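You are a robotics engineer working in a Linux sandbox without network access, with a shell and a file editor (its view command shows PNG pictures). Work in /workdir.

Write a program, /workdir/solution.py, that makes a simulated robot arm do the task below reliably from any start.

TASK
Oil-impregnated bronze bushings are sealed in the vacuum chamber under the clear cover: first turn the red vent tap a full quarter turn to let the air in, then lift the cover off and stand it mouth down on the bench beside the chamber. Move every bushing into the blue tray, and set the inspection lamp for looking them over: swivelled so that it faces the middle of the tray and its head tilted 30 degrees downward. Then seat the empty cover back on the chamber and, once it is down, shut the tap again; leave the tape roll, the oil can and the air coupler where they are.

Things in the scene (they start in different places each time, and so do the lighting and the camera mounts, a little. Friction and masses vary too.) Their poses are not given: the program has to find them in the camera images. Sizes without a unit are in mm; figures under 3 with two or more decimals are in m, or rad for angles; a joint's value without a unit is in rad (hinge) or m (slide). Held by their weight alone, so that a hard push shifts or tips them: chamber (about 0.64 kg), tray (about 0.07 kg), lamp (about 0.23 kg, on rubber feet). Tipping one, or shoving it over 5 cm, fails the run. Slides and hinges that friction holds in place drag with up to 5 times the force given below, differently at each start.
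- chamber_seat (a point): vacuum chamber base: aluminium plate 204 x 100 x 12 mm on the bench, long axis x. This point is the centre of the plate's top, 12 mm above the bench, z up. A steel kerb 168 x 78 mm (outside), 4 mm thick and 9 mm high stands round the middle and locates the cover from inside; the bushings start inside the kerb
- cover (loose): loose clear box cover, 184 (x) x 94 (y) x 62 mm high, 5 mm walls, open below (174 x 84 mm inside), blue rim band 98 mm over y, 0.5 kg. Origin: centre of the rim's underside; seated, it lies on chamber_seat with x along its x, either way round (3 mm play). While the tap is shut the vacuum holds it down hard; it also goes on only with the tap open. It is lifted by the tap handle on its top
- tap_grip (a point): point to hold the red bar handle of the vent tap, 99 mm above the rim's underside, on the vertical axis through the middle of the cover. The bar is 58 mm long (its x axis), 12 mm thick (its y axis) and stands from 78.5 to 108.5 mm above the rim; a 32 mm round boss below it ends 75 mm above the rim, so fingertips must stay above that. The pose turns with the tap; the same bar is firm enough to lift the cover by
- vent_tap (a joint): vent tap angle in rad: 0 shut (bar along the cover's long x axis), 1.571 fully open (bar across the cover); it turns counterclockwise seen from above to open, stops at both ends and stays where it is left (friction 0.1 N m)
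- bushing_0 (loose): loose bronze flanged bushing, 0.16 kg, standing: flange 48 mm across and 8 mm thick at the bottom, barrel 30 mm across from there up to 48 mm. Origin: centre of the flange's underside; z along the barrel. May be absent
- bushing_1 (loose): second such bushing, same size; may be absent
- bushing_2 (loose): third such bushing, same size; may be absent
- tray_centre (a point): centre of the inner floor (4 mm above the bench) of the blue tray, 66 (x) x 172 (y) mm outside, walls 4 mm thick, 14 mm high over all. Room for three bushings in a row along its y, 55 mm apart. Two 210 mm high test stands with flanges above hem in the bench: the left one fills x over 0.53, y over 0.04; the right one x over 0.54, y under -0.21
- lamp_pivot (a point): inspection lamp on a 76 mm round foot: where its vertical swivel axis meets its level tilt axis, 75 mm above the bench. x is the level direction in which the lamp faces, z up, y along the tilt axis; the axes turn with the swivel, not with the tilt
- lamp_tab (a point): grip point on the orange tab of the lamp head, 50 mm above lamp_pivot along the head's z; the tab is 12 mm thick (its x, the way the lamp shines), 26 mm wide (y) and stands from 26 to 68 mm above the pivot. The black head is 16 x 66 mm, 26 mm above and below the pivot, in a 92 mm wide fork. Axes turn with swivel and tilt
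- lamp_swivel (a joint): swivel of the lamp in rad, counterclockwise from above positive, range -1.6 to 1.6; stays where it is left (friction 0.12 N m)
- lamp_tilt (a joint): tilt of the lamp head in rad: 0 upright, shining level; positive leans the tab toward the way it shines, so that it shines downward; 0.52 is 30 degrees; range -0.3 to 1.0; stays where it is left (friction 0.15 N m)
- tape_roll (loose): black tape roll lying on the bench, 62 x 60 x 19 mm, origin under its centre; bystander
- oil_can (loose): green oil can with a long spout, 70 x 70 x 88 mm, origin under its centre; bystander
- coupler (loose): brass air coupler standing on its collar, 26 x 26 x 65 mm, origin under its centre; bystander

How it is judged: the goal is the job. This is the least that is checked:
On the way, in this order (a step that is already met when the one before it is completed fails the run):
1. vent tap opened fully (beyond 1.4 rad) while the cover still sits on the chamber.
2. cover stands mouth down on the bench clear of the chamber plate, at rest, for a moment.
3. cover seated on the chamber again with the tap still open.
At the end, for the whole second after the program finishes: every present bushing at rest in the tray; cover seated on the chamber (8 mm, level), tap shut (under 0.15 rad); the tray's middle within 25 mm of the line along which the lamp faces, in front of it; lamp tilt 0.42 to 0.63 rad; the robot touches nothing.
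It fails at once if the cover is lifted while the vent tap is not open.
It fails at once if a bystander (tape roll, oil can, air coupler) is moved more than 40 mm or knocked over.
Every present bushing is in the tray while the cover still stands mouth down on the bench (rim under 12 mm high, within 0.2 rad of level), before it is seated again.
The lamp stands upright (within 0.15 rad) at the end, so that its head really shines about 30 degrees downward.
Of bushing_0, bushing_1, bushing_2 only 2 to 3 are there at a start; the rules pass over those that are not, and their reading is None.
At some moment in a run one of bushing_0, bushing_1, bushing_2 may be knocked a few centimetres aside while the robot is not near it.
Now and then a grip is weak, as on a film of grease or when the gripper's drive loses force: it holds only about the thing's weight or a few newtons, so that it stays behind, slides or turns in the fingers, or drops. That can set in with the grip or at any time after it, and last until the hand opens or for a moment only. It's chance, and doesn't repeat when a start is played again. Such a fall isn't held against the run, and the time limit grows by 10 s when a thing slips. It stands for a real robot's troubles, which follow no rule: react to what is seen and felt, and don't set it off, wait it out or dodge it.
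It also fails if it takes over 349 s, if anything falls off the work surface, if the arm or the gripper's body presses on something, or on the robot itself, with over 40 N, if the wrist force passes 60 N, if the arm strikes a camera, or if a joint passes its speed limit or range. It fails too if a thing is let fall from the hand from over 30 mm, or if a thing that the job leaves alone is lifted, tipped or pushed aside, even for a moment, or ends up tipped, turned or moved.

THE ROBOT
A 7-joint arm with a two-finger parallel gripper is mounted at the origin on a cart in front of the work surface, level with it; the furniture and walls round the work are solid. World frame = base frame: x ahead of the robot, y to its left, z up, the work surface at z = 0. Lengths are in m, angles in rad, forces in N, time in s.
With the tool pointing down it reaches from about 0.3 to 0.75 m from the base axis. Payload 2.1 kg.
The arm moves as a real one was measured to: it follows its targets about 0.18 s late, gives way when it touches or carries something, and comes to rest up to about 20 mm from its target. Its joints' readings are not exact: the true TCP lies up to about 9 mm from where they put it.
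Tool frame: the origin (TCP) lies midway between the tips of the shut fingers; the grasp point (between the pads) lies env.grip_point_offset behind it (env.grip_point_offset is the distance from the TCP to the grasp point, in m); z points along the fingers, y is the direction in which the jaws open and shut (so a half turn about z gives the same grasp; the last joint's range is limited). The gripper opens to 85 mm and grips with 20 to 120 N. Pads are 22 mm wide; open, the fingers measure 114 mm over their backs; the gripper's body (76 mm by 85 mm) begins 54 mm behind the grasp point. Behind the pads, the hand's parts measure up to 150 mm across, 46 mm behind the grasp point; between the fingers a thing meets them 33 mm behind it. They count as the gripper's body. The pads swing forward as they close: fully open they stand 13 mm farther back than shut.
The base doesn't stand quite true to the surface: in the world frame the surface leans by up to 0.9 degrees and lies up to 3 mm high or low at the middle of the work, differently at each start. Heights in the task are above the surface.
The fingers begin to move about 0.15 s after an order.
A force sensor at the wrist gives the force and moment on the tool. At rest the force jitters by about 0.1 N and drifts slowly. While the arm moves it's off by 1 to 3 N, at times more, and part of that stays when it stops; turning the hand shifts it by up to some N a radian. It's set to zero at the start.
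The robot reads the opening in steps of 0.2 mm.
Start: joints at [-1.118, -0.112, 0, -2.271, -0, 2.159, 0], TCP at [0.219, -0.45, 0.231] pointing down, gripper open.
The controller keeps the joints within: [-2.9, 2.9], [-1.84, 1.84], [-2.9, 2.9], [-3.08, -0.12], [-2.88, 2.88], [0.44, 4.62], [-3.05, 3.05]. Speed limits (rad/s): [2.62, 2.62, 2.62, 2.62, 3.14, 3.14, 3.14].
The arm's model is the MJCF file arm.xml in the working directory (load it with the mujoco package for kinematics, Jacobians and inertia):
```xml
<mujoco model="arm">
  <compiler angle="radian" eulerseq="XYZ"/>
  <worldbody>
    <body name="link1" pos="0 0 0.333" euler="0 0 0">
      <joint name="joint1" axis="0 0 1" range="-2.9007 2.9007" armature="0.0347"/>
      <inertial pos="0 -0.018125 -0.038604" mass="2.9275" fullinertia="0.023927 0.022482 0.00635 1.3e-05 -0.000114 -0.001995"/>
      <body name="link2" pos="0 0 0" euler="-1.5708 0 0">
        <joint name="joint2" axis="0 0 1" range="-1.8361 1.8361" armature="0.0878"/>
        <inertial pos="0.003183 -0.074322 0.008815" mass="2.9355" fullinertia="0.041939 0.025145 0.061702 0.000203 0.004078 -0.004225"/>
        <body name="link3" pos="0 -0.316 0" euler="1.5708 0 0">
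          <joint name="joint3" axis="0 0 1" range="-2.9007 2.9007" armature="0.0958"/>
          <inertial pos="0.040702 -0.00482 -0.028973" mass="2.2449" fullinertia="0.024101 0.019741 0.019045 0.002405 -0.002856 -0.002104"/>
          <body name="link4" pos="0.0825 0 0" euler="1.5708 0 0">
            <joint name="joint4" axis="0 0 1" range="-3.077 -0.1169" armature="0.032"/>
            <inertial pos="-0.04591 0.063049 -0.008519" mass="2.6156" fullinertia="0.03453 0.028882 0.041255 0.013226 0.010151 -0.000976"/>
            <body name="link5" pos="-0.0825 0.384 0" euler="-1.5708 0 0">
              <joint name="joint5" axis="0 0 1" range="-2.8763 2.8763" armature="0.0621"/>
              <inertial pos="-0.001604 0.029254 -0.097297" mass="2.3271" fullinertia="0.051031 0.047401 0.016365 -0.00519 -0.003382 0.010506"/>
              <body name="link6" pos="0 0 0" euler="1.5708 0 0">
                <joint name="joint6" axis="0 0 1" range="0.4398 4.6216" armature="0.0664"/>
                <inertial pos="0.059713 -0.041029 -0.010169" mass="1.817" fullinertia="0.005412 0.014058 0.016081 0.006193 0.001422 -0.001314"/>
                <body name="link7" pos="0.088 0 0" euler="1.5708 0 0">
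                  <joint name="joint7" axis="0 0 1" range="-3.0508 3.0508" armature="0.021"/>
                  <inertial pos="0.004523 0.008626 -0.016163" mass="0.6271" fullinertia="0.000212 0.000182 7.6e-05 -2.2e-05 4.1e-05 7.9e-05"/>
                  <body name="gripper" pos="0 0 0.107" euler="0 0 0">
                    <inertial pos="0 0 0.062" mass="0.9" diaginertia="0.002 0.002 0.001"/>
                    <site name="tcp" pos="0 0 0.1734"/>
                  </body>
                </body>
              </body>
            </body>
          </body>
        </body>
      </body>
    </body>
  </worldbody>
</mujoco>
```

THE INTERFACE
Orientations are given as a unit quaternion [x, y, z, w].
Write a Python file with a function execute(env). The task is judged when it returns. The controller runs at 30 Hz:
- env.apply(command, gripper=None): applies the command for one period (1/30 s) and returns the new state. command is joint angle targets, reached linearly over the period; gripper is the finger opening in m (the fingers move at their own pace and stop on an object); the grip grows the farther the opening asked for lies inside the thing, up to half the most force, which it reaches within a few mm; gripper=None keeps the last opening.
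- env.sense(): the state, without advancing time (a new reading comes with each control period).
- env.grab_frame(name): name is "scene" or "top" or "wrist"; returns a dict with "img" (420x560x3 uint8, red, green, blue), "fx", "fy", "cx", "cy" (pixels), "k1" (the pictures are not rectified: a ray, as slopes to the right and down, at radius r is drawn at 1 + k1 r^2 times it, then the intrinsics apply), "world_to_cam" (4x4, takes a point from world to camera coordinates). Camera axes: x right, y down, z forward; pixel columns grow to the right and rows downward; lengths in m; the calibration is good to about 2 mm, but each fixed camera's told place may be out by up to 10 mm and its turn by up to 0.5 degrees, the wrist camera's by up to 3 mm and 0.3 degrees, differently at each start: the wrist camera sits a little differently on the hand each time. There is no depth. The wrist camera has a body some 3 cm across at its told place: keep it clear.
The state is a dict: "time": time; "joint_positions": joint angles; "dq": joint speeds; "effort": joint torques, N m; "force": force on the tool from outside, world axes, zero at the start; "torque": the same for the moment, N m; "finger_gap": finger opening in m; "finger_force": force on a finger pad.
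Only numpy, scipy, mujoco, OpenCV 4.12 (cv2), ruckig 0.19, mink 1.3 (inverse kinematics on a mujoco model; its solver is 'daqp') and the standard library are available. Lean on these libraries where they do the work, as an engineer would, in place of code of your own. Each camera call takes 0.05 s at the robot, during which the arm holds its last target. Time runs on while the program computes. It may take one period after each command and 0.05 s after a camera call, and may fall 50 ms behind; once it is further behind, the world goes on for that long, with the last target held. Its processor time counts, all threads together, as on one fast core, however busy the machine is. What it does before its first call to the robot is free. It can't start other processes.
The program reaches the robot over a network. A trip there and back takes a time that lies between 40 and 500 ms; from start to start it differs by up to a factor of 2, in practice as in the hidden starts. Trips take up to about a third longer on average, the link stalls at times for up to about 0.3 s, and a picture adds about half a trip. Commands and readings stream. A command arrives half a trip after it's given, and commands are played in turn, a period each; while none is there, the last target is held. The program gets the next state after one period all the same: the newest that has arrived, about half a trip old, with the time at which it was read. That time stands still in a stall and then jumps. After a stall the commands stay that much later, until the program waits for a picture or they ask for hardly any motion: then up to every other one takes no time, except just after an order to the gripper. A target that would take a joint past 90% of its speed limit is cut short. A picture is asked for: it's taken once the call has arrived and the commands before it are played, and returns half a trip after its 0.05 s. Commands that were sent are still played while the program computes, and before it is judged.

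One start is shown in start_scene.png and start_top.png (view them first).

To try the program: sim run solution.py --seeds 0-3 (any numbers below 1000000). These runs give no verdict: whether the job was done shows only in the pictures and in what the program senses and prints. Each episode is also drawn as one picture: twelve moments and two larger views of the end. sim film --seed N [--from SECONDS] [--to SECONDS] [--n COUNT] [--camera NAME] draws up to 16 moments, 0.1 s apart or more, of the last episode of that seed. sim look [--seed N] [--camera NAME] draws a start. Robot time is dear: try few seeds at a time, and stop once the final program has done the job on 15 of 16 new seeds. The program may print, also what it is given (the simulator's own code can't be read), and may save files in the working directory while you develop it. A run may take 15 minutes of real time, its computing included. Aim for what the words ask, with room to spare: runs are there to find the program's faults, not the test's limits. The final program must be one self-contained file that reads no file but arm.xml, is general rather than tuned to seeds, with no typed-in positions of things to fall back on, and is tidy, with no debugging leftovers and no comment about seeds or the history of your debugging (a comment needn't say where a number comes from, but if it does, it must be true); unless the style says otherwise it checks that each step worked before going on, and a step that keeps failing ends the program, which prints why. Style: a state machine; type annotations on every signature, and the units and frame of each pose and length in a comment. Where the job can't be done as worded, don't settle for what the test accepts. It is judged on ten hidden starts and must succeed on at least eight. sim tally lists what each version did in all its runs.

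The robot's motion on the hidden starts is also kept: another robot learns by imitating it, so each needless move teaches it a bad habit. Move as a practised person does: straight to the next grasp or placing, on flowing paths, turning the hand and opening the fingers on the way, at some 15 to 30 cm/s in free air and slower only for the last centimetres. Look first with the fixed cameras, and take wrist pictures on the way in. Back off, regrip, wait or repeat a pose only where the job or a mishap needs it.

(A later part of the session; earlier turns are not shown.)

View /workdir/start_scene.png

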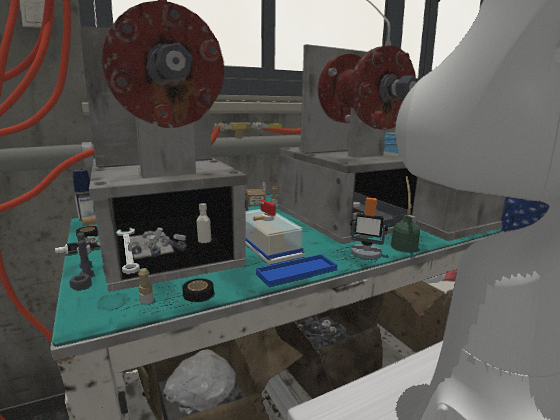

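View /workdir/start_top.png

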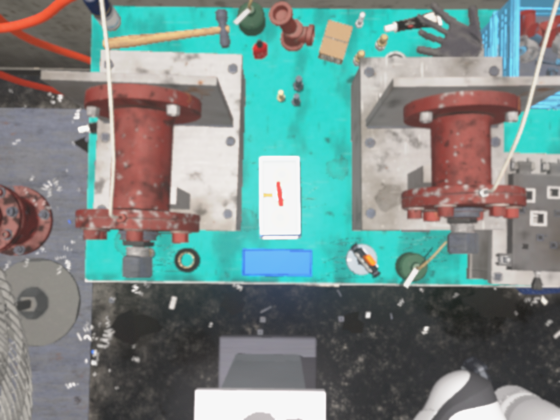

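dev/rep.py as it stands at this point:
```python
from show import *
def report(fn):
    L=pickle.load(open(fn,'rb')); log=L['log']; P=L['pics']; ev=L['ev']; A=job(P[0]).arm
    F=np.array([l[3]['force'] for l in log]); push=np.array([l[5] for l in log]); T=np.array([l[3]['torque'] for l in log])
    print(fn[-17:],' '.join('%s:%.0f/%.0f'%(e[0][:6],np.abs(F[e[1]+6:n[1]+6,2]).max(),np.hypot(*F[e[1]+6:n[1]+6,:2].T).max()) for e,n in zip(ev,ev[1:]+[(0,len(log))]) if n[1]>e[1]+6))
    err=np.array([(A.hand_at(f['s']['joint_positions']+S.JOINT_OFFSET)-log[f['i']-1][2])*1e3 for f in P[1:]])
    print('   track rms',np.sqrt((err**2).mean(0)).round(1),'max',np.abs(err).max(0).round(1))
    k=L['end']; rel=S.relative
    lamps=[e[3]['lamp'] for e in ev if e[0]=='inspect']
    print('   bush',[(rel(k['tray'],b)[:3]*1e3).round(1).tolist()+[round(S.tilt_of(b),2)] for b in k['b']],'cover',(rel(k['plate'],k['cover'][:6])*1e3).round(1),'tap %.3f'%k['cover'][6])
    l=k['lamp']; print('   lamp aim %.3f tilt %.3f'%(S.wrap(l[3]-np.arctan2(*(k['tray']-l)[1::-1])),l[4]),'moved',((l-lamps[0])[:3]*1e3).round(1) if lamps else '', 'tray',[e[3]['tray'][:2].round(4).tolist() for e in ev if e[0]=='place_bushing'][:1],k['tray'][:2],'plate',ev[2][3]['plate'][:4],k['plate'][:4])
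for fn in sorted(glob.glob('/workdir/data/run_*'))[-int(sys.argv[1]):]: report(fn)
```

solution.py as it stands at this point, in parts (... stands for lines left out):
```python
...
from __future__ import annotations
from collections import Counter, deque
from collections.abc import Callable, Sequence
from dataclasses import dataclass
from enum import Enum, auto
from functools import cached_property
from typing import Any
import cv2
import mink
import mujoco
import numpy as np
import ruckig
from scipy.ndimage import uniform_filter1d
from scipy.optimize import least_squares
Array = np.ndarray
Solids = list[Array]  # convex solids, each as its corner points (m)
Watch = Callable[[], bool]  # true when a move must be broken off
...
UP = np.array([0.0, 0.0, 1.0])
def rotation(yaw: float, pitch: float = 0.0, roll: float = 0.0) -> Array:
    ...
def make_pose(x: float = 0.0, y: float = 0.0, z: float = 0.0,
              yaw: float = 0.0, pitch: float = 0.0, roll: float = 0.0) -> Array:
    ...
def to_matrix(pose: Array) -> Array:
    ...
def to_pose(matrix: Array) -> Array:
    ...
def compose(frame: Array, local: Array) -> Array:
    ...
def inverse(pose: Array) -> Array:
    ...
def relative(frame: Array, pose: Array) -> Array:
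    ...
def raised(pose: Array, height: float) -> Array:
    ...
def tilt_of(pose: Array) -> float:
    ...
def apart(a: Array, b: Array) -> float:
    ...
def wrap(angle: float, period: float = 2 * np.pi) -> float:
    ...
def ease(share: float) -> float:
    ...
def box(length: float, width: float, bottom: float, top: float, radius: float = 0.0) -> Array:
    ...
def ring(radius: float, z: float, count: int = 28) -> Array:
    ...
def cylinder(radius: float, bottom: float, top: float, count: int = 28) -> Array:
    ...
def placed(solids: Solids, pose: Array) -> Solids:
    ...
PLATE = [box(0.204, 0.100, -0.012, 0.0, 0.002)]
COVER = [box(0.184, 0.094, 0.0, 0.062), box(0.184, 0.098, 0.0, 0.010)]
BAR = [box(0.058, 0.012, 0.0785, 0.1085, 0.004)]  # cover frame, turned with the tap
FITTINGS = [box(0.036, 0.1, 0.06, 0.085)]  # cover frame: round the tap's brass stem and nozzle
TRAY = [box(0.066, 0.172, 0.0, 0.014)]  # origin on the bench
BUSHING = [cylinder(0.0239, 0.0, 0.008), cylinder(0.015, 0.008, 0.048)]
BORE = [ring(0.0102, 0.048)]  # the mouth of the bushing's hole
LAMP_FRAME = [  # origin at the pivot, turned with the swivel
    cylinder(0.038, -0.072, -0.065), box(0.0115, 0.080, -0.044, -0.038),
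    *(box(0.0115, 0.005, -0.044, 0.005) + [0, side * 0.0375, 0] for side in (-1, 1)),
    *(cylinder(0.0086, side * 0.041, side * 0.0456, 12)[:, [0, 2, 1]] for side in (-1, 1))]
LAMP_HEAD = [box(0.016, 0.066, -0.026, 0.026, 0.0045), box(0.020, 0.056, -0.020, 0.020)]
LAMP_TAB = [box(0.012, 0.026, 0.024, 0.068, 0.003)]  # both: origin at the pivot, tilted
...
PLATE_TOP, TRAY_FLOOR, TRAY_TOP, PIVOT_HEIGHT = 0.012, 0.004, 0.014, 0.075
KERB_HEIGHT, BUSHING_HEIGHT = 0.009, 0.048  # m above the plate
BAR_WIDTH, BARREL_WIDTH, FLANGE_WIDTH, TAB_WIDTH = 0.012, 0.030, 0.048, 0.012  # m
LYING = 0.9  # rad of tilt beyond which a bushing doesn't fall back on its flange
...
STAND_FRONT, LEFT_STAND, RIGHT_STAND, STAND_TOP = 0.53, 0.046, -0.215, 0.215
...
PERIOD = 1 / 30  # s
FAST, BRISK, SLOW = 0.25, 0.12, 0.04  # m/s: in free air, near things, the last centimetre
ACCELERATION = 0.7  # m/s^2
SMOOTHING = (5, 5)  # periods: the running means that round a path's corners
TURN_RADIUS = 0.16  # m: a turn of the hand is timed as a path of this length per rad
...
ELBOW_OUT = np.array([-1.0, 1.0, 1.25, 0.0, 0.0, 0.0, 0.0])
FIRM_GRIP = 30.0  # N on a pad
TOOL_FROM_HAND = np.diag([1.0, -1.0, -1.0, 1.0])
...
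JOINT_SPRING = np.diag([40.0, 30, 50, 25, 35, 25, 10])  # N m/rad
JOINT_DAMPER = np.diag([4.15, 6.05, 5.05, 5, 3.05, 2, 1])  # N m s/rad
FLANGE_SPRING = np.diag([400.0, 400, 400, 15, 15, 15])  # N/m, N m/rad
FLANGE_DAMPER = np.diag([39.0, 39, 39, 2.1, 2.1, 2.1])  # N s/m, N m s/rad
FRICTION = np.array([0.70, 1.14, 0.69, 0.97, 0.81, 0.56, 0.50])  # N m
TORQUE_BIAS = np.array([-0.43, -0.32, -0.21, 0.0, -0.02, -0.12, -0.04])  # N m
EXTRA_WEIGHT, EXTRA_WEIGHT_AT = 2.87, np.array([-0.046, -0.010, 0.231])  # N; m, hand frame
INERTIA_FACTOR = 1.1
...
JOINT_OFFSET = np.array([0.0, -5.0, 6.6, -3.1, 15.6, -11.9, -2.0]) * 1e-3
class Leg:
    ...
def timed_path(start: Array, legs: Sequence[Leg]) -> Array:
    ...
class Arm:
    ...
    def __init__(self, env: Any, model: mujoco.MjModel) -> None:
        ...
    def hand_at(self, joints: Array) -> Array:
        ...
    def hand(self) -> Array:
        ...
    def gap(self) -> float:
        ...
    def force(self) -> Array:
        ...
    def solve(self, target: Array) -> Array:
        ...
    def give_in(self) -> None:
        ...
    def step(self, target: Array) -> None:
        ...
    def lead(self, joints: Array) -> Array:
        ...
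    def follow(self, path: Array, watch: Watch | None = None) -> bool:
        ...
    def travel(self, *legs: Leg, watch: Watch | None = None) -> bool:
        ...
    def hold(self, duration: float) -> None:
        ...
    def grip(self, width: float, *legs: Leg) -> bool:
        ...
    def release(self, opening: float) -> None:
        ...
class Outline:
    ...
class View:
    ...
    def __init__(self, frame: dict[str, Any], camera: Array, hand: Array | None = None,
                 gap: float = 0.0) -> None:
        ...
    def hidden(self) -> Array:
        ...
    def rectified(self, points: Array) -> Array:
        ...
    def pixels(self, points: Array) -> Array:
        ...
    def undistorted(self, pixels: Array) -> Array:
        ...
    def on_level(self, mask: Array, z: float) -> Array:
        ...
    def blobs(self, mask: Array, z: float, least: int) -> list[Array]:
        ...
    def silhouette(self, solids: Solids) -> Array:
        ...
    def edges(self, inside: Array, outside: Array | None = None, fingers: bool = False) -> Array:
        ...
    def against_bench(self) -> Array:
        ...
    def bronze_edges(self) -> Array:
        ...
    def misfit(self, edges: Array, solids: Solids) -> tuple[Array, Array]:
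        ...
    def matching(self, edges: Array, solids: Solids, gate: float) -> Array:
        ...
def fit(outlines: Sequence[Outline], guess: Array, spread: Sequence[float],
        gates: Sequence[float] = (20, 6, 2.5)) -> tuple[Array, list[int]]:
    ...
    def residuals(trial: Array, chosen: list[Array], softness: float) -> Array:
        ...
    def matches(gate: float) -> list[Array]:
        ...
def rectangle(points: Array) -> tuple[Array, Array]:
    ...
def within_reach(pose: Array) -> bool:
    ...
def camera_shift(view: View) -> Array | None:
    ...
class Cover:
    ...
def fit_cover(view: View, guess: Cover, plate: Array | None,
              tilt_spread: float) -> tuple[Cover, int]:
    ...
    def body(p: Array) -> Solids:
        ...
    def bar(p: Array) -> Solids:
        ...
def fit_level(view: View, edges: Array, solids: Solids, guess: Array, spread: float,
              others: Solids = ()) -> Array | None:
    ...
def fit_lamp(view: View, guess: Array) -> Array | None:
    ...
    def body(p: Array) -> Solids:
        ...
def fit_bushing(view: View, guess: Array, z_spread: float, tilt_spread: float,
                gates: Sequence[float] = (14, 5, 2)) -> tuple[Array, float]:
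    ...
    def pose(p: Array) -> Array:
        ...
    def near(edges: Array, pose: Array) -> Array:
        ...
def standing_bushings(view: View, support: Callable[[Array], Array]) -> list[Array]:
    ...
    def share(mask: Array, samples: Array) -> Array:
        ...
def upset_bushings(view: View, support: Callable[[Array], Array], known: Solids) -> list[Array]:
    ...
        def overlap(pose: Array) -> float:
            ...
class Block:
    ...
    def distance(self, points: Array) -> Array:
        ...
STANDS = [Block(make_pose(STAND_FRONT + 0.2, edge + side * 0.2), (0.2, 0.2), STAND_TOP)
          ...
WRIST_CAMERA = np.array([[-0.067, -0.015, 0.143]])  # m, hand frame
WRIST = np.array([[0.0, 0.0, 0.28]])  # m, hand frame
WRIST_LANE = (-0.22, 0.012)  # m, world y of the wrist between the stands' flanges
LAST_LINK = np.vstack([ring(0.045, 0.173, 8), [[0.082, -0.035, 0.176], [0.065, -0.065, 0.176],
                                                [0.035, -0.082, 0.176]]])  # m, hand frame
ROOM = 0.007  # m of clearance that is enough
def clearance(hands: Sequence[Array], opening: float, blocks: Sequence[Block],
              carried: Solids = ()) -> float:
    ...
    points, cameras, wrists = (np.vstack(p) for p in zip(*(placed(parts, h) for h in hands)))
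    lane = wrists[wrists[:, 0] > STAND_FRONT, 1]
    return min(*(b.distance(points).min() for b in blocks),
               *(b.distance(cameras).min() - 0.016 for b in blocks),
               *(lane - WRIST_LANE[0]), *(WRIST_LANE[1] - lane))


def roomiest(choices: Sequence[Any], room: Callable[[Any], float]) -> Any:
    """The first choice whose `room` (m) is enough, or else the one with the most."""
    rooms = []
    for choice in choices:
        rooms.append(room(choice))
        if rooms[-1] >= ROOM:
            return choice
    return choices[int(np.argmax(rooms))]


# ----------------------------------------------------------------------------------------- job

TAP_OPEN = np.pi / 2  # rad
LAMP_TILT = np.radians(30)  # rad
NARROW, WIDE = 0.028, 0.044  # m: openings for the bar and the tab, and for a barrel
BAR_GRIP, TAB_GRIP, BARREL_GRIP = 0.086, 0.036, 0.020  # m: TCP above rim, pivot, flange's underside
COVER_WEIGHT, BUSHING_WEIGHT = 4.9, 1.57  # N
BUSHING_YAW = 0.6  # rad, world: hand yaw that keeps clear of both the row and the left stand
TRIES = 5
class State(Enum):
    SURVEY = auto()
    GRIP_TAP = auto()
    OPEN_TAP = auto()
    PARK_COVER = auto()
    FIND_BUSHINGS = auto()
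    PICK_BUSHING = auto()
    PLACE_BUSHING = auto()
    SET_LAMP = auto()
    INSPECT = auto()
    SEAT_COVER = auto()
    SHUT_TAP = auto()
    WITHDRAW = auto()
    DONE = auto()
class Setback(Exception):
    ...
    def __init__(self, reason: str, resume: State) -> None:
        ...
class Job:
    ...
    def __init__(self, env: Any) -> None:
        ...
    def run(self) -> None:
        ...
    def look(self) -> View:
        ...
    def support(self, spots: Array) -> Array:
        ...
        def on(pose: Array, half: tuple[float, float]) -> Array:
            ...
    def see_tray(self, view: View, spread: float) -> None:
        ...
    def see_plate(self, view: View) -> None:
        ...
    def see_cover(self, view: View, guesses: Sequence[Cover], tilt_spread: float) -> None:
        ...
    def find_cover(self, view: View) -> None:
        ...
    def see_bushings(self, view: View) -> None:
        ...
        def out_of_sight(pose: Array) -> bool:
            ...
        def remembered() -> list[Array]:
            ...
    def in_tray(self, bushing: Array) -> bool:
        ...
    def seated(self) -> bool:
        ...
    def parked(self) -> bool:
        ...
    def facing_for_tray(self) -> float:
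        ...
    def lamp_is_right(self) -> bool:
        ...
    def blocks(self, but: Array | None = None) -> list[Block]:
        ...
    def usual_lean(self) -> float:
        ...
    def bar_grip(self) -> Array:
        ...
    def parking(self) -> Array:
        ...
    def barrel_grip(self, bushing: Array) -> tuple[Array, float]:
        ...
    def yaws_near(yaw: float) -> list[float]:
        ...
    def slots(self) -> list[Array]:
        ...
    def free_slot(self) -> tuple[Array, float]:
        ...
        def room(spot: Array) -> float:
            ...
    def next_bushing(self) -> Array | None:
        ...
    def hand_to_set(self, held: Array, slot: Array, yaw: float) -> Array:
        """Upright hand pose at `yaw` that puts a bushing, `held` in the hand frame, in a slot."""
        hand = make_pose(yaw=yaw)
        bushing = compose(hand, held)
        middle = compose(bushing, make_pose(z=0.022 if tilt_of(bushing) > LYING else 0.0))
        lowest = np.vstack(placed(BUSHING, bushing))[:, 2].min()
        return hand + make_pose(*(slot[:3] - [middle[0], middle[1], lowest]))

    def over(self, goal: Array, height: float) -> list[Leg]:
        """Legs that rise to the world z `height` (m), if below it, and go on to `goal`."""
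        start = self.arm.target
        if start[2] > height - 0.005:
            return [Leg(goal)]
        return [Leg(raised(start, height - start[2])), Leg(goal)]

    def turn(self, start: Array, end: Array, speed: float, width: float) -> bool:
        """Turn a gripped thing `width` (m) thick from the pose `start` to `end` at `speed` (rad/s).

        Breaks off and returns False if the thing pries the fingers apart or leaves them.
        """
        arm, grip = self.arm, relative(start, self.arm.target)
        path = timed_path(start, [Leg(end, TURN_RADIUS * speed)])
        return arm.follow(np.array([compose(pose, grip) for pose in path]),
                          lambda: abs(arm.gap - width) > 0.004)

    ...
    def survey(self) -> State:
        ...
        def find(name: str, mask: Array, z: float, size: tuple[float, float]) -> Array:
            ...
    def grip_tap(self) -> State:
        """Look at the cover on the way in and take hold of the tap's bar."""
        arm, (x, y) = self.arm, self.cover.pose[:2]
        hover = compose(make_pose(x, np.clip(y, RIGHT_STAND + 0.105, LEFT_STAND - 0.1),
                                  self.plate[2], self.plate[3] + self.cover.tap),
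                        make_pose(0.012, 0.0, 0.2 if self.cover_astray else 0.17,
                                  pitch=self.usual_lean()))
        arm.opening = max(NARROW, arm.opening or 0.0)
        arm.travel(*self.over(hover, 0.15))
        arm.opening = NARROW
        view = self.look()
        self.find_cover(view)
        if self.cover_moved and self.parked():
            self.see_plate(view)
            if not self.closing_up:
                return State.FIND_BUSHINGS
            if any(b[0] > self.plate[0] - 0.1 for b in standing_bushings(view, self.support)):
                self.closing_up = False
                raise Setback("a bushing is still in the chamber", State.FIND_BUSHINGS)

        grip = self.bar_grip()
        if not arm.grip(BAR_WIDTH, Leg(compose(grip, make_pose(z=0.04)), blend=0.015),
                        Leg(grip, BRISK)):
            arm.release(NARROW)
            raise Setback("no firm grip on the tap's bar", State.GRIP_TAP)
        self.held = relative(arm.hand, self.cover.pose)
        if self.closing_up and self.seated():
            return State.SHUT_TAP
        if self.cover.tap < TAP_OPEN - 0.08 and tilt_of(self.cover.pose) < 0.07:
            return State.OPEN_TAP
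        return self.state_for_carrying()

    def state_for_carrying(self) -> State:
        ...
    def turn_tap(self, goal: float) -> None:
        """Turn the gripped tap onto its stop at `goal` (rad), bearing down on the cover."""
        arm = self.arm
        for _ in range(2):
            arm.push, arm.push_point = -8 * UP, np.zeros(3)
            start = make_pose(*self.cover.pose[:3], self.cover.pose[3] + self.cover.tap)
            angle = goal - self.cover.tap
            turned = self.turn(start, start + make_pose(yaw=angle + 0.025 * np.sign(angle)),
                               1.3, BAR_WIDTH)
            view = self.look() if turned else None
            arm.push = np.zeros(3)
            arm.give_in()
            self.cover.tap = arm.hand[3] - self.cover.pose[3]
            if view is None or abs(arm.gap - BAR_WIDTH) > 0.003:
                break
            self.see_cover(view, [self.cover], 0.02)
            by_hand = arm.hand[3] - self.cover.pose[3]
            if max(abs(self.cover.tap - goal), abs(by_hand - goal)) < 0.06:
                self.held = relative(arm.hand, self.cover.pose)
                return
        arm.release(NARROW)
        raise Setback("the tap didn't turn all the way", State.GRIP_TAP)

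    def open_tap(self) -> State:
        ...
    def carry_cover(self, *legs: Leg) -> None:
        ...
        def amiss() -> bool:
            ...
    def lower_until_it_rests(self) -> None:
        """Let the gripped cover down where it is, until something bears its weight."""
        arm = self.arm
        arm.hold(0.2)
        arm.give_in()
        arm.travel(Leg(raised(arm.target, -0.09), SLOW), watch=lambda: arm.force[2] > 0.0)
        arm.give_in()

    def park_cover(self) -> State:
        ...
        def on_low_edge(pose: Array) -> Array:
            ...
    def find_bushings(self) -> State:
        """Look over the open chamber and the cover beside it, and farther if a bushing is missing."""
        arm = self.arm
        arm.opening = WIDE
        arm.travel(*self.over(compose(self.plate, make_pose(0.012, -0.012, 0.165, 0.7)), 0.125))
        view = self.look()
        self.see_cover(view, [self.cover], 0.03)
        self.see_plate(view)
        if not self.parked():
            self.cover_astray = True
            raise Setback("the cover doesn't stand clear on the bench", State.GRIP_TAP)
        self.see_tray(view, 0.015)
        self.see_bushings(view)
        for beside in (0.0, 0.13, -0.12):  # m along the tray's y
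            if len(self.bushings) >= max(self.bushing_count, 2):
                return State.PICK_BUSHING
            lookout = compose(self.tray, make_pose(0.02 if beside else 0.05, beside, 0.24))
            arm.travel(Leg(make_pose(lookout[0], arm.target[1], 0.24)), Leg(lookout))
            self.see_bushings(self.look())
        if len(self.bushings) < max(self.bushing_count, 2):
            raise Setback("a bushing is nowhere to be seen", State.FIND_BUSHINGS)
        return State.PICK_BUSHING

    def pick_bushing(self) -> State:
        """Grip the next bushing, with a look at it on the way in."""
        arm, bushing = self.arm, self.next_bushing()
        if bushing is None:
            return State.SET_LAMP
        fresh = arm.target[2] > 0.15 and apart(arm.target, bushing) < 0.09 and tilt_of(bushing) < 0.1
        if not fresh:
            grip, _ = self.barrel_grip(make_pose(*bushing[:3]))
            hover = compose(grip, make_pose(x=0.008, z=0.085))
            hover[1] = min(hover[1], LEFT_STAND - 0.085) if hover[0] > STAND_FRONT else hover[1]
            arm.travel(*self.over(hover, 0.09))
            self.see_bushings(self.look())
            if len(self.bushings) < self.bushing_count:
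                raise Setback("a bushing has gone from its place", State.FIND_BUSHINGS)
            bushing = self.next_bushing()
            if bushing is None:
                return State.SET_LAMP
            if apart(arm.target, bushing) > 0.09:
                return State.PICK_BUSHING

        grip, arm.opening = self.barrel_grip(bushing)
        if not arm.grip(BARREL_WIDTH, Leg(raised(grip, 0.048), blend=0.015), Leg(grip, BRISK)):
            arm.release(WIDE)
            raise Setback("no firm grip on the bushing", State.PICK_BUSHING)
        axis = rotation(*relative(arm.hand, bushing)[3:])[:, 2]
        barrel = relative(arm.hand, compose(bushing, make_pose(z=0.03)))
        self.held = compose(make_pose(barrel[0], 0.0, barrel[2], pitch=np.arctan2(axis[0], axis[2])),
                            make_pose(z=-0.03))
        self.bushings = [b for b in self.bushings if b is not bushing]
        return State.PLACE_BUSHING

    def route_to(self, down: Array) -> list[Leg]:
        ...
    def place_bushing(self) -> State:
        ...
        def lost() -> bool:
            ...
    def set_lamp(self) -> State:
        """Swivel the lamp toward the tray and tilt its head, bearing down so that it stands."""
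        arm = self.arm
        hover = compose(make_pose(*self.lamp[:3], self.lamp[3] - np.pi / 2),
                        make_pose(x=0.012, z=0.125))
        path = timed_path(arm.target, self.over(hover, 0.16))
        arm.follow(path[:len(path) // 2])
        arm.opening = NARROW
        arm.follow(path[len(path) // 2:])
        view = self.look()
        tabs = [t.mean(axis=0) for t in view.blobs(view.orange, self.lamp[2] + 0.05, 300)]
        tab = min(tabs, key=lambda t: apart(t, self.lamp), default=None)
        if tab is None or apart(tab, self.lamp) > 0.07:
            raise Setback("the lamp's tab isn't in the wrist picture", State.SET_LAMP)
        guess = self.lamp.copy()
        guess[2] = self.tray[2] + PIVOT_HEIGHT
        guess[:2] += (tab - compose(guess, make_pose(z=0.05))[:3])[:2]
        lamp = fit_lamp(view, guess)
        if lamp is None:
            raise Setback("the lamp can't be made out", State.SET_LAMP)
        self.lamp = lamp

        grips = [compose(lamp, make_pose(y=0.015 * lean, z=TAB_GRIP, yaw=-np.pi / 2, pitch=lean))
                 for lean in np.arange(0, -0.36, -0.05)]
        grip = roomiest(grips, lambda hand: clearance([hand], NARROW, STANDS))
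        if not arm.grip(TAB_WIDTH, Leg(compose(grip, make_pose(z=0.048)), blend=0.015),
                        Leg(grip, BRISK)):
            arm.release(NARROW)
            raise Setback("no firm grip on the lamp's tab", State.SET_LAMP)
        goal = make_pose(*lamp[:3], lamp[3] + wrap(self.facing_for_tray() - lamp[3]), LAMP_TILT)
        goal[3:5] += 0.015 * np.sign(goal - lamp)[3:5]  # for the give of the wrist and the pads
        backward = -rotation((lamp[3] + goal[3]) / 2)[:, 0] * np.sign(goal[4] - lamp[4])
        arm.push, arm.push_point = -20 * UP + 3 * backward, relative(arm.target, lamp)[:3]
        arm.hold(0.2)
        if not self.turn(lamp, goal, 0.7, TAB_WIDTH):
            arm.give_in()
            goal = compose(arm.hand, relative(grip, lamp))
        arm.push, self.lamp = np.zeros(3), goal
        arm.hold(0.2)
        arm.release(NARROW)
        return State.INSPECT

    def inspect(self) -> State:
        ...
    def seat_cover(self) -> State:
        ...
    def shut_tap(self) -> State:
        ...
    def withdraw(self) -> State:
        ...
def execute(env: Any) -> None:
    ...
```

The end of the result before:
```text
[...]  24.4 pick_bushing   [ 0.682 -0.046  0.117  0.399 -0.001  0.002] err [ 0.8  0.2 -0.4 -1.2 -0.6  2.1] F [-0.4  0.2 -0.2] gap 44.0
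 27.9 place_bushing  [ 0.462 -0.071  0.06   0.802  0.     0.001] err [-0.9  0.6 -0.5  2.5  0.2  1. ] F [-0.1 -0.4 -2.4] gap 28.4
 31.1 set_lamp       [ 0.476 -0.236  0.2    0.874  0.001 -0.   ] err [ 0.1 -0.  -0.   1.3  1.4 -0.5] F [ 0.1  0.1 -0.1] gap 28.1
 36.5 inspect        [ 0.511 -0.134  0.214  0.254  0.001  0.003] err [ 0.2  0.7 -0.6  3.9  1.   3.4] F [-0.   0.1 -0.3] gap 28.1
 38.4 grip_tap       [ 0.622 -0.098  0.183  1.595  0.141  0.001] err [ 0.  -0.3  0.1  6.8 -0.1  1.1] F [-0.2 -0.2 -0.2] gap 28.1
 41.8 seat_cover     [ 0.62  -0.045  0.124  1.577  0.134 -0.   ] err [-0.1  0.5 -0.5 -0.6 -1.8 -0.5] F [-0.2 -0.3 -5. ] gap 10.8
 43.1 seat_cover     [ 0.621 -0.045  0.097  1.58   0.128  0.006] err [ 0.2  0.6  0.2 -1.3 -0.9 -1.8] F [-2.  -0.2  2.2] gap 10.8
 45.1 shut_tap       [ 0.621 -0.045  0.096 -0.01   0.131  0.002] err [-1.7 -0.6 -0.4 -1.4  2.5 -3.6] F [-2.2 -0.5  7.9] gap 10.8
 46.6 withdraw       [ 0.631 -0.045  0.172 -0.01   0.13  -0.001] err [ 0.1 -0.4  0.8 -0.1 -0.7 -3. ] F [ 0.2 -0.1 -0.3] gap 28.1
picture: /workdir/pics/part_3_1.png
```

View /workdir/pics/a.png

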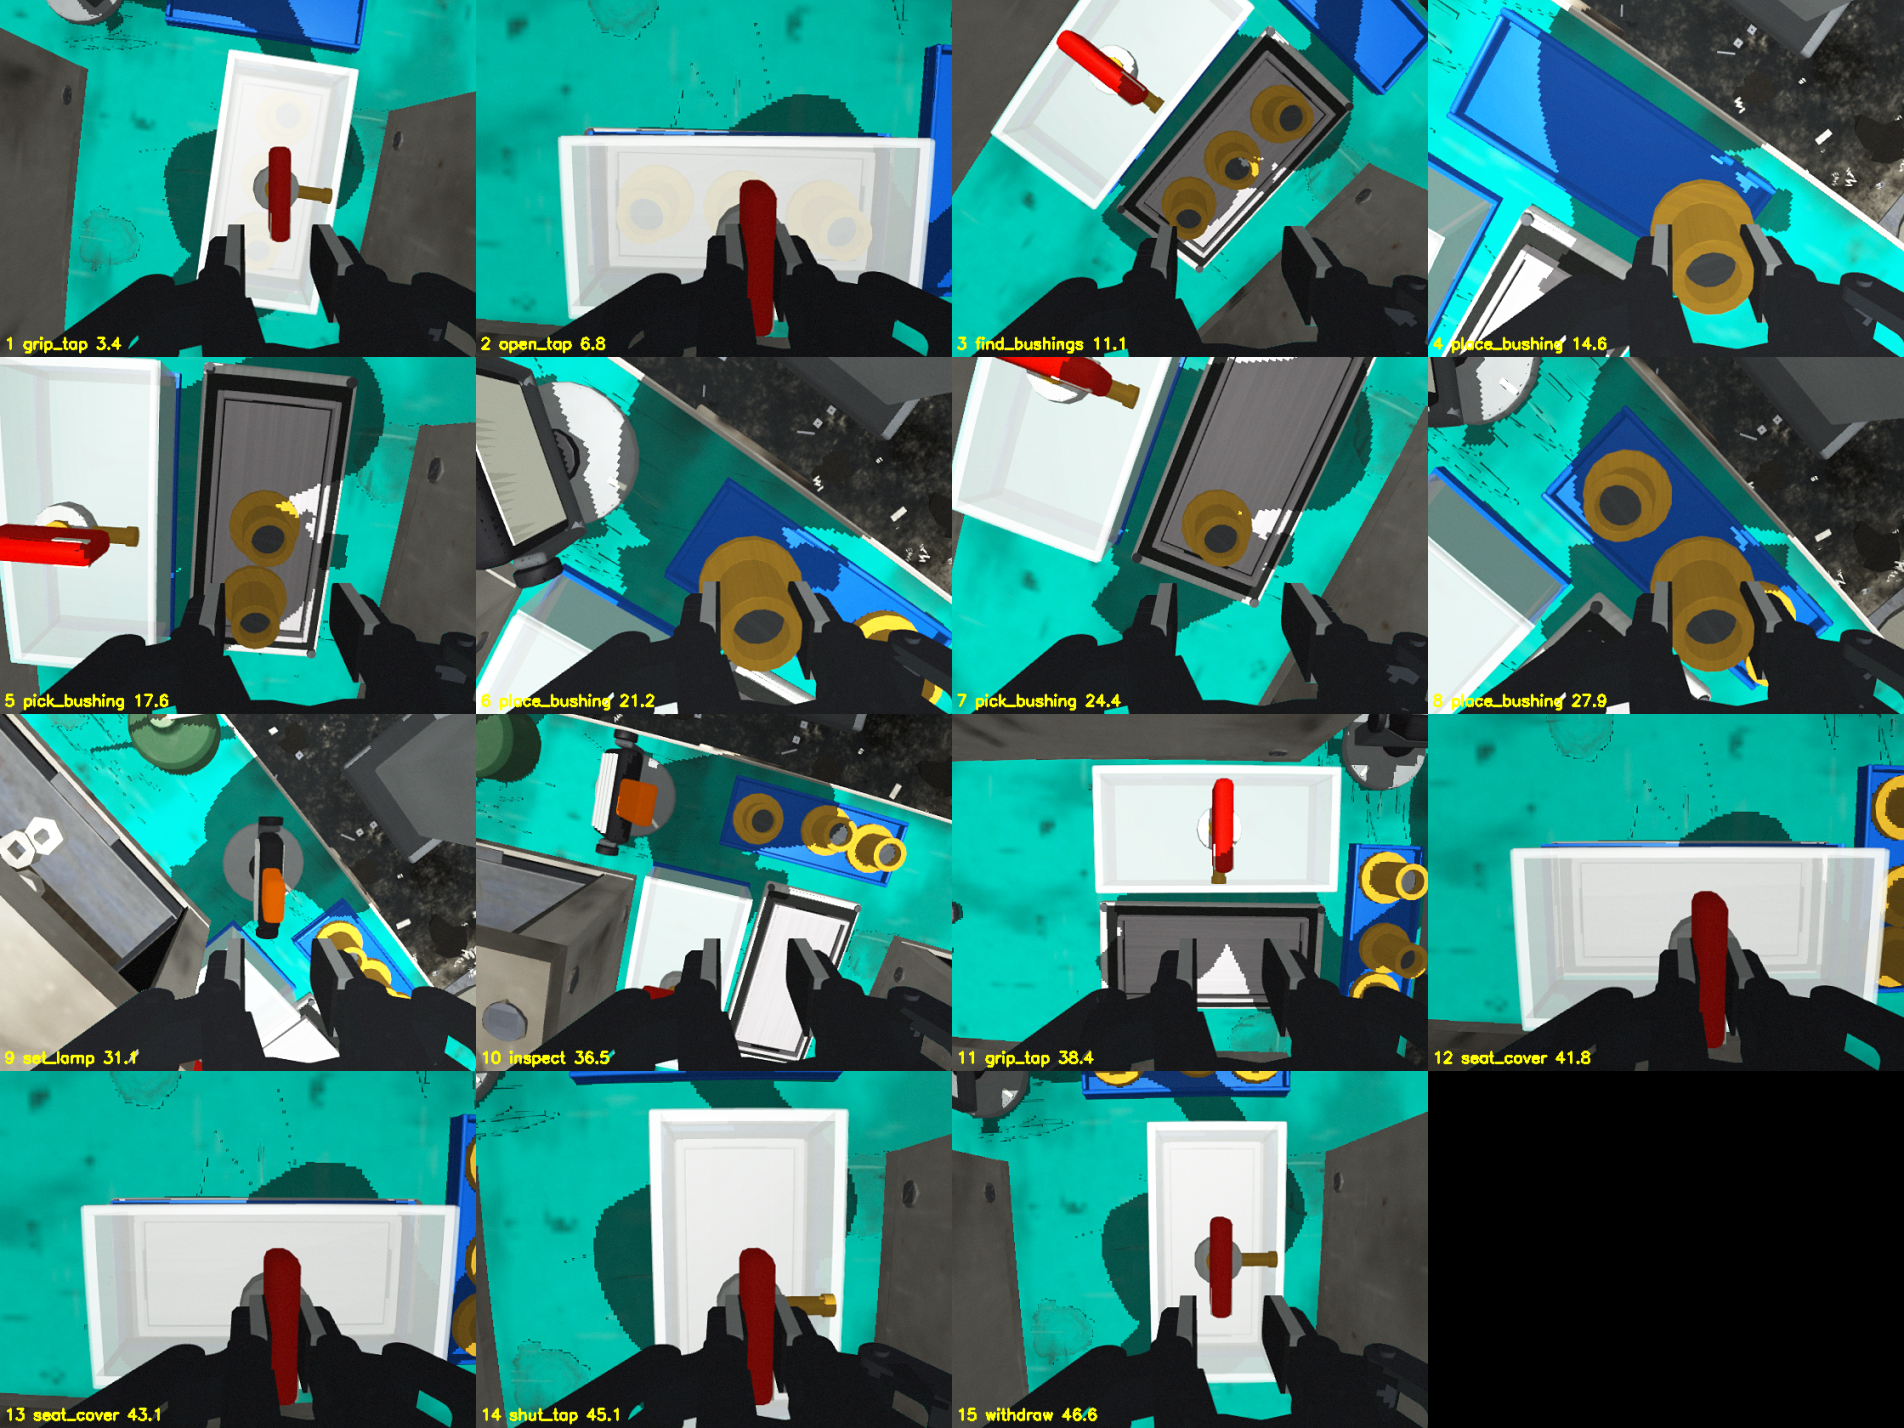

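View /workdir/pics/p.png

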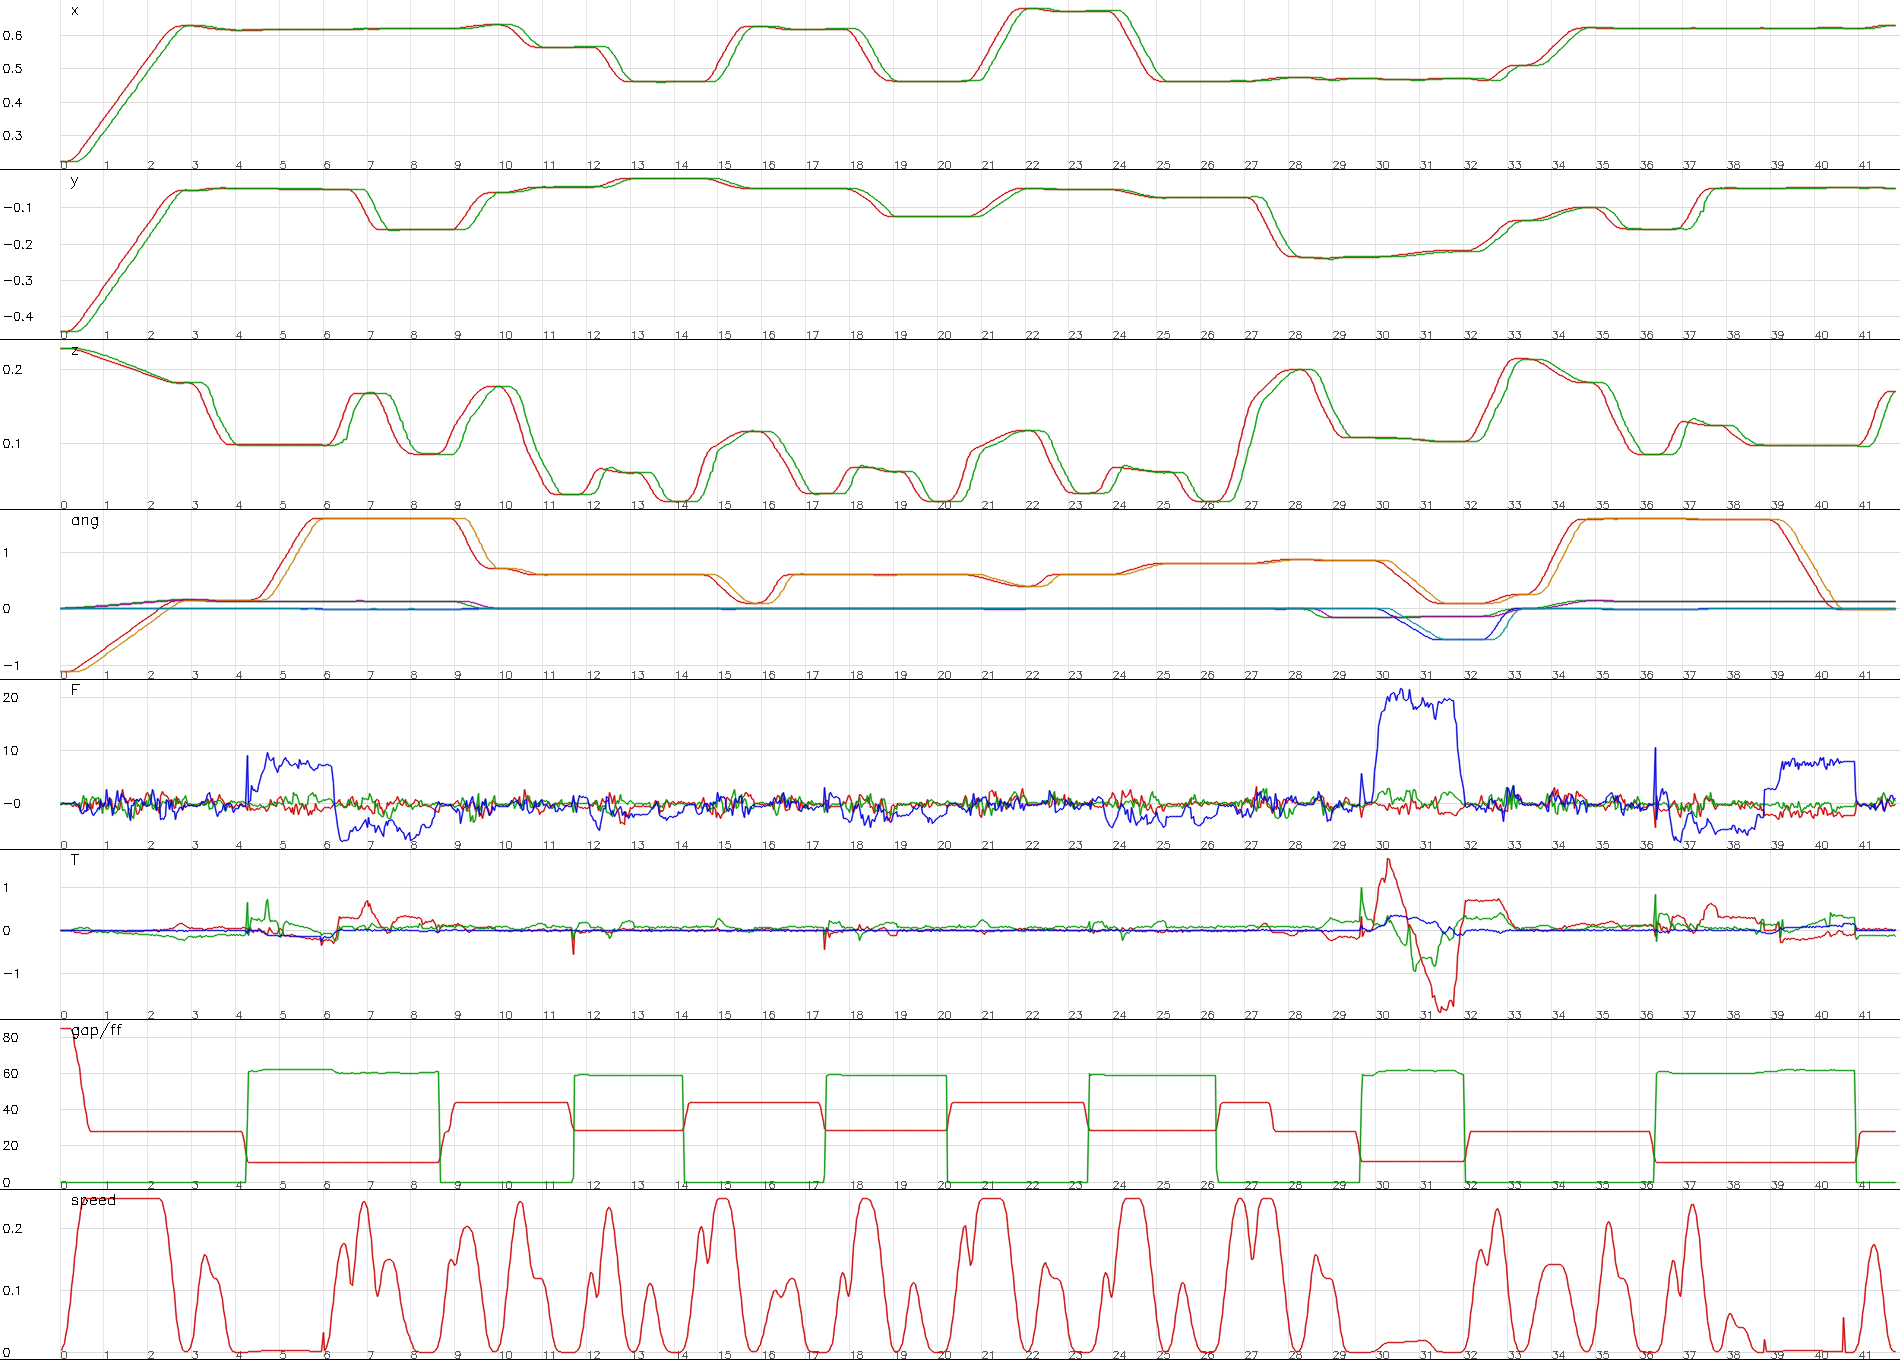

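```bash
cd /workdir; sim film --seed 3 --from 28.4 --to 31.4 --n 16 --camera scene; python - <<'E'
s=open('solution.py').read()
def sub(a,b,new):
    global s
    i=s.index(a); k=s.index(b,i); s=s[:i]+new+s[k:]
def rep(a,b):
    global s
    assert a in s,a; s=s.replace(a,b)
sub("def roomiest","# ----------------------------------------------------------------------------------------- job",'''def roomiest(choices: Sequence[Any], room: Callable[[Any], float], enough: float = ROOM) -> Any:
    """The first choice whose `room` is `enough` (m), or else the first with about the most."""
    rooms = []
    for choice in choices:
        rooms.append(room(choice))
        if rooms[-1] >= enough:
            return choice
    return next(c for c, r in zip(choices, rooms) if r >= max(rooms) - 0.0005)


''')
sub("    def over(self","    def turn(self",'''    def lane(self, hand: Array) -> Array:
        """The hand pose moved, if it is near the stands, toward the middle of the gap between them."""
        if hand[0] < STAND_FRONT - 0.04:
            return hand
        return make_pose(hand[0], np.clip(hand[1], RIGHT_STAND + 0.1, LEFT_STAND - 0.088), *hand[2:])

    def go_to(self, goal: Array, height: float, opening: float) -> None:
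        """Rise to the world z `height` (m) and take the plainest clear way to the hand pose `goal`.

        The fingers take the new `opening` (m) on the way, once the hand has risen.
        """
        arm, start, blocks = self.arm, self.arm.target, self.blocks()
        widest = max(opening, arm.opening or opening)
        routes = []
        for z in (height, height + 0.035, STAND_TOP + 0.025):
            top = raised(start, max(z - start[2], 0.0))
            rise = [Leg(top)] if z > start[2] + 0.005 else []
            mouth = self.lane(make_pose(STAND_FRONT - 0.02, *(top + goal)[1:] / 2))
            routes += [[*rise, Leg(goal)], [*rise, Leg(mouth, blend=0.04), Leg(goal)]]
        routes.append([*rise, Leg(raised(goal, max(z - goal[2], 0.001))), Leg(goal)])

        def under_way(path: Array) -> int:
            return int(np.argmax(np.linalg.norm(path[:, :3] - start[:3], axis=1) > 0.045))

        def room(legs: list[Leg]) -> float:
            path = timed_path(start, legs)
            return clearance(path[under_way(path)::2], widest, blocks)

        path = timed_path(start, roomiest(routes, room, 2 * ROOM))
        arm.follow(path[:under_way(path)])
        arm.opening = opening
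        arm.follow(path[under_way(path):])

''')
rep('''        hover = compose(make_pose(x, np.clip(y, RIGHT_STAND + 0.105, LEFT_STAND - 0.1),
                                  self.plate[2], self.plate[3] + self.cover.tap),
                        make_pose(0.012, 0.0, 0.2 if self.cover_astray else 0.17,
                                  pitch=self.usual_lean()))
        arm.opening = max(NARROW, arm.opening or 0.0)
        arm.travel(*self.over(hover, 0.15))
        arm.opening = NARROW
''','''        hover = compose(make_pose(x, np.clip(y, RIGHT_STAND + 0.105, LEFT_STAND - 0.1),
                                  self.plate[2], self.plate[3] + self.cover.tap),
                        make_pose(0.012, 0.0, 0.2 if self.cover_astray else 0.17,
                                  pitch=self.usual_lean()))
        self.go_to(hover, 0.15, NARROW)
''')
rep('''        arm = self.arm
        arm.opening = WIDE
        arm.travel(*self.over(compose(self.plate, make_pose(0.012, -0.012, 0.165, 0.7)), 0.125))
''','''        self.go_to(compose(self.plate, make_pose(0.015, -0.012, 0.165, BUSHING_YAW)), 0.125, WIDE)
''')
rep('''            lookout = compose(self.tray, make_pose(0.02 if beside else 0.05, beside, 0.24))
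            arm.travel(Leg(make_pose(lookout[0], arm.target[1], 0.24)), Leg(lookout))
''','''            self.go_to(compose(self.tray, make_pose(0.02 if beside else 0.05, beside, 0.24)),
                       0.17, WIDE)
''')
sub("            grip, _ = self.barrel_grip(make_pose","            self.see_bushings(self.look())\n            if len",'''            hover = compose(make_pose(*bushing[:2], self.plate[2], BUSHING_YAW),
                            make_pose(x=0.008, z=0.105))
            self.go_to(roomiest([self.lane(raised(hover, z)) for z in (0.0, 0.04, 0.08, 0.12)],
                                lambda hand: clearance([hand], WIDE, self.blocks())), 0.09, WIDE)
''')
sub("        path = timed_path(arm.target, self.over(hover, 0.16))","        view = self.look()\n        tabs","        self.go_to(hover, 0.16, NARROW)\n")
rep("        goal[3:5] += 0.015 * np.sign(goal - lamp)[3:5]  # for the give of the wrist and the pads\n","")
open('solution.py','w').write(s)
E
cat >> dev/rep.py <<'E'
E
sed -i "s/^    k=L\['end'\]; rel/    H=[A.hand_at(l[3]['joint_positions']+S.JOINT_OFFSET) for l in log]; C=[S.clearance([h],l[3]['finger_gap'],S.STANDS) for h,l in zip(H,log)]; print('   stand clr',' '.join('%s:%.0f'%(e[0][:6],1e3*min(C[e[1]+6:n[1]+6])) for e,n in zip(ev,ev[1:]+[(0,len(log))]) if n[1]>e[1]+6))\n&/" dev/rep.py; cd dev; python rep.py 2 | grep clr
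```

View /workdir/pics/part_4_3.png

```text
picture: /workdir/pics/part_4_3.png
   stand clr grip_t:13 open_t:21 park_c:3 find_b:3 pick_b:27 place_:13 pick_b:14 place_:22 set_la:20 inspec:29 grip_t:2 seat_c:3 shut_t:21 withdr:25
   stand clr grip_t:19 open_t:22 park_c:4 find_b:4 pick_b:25 place_:25 pick_b:12 place_:31 pick_b:25 place_:33 set_la:9 inspec:39 grip_t:4 seat_c:4 shut_t:21 withdr:25
```

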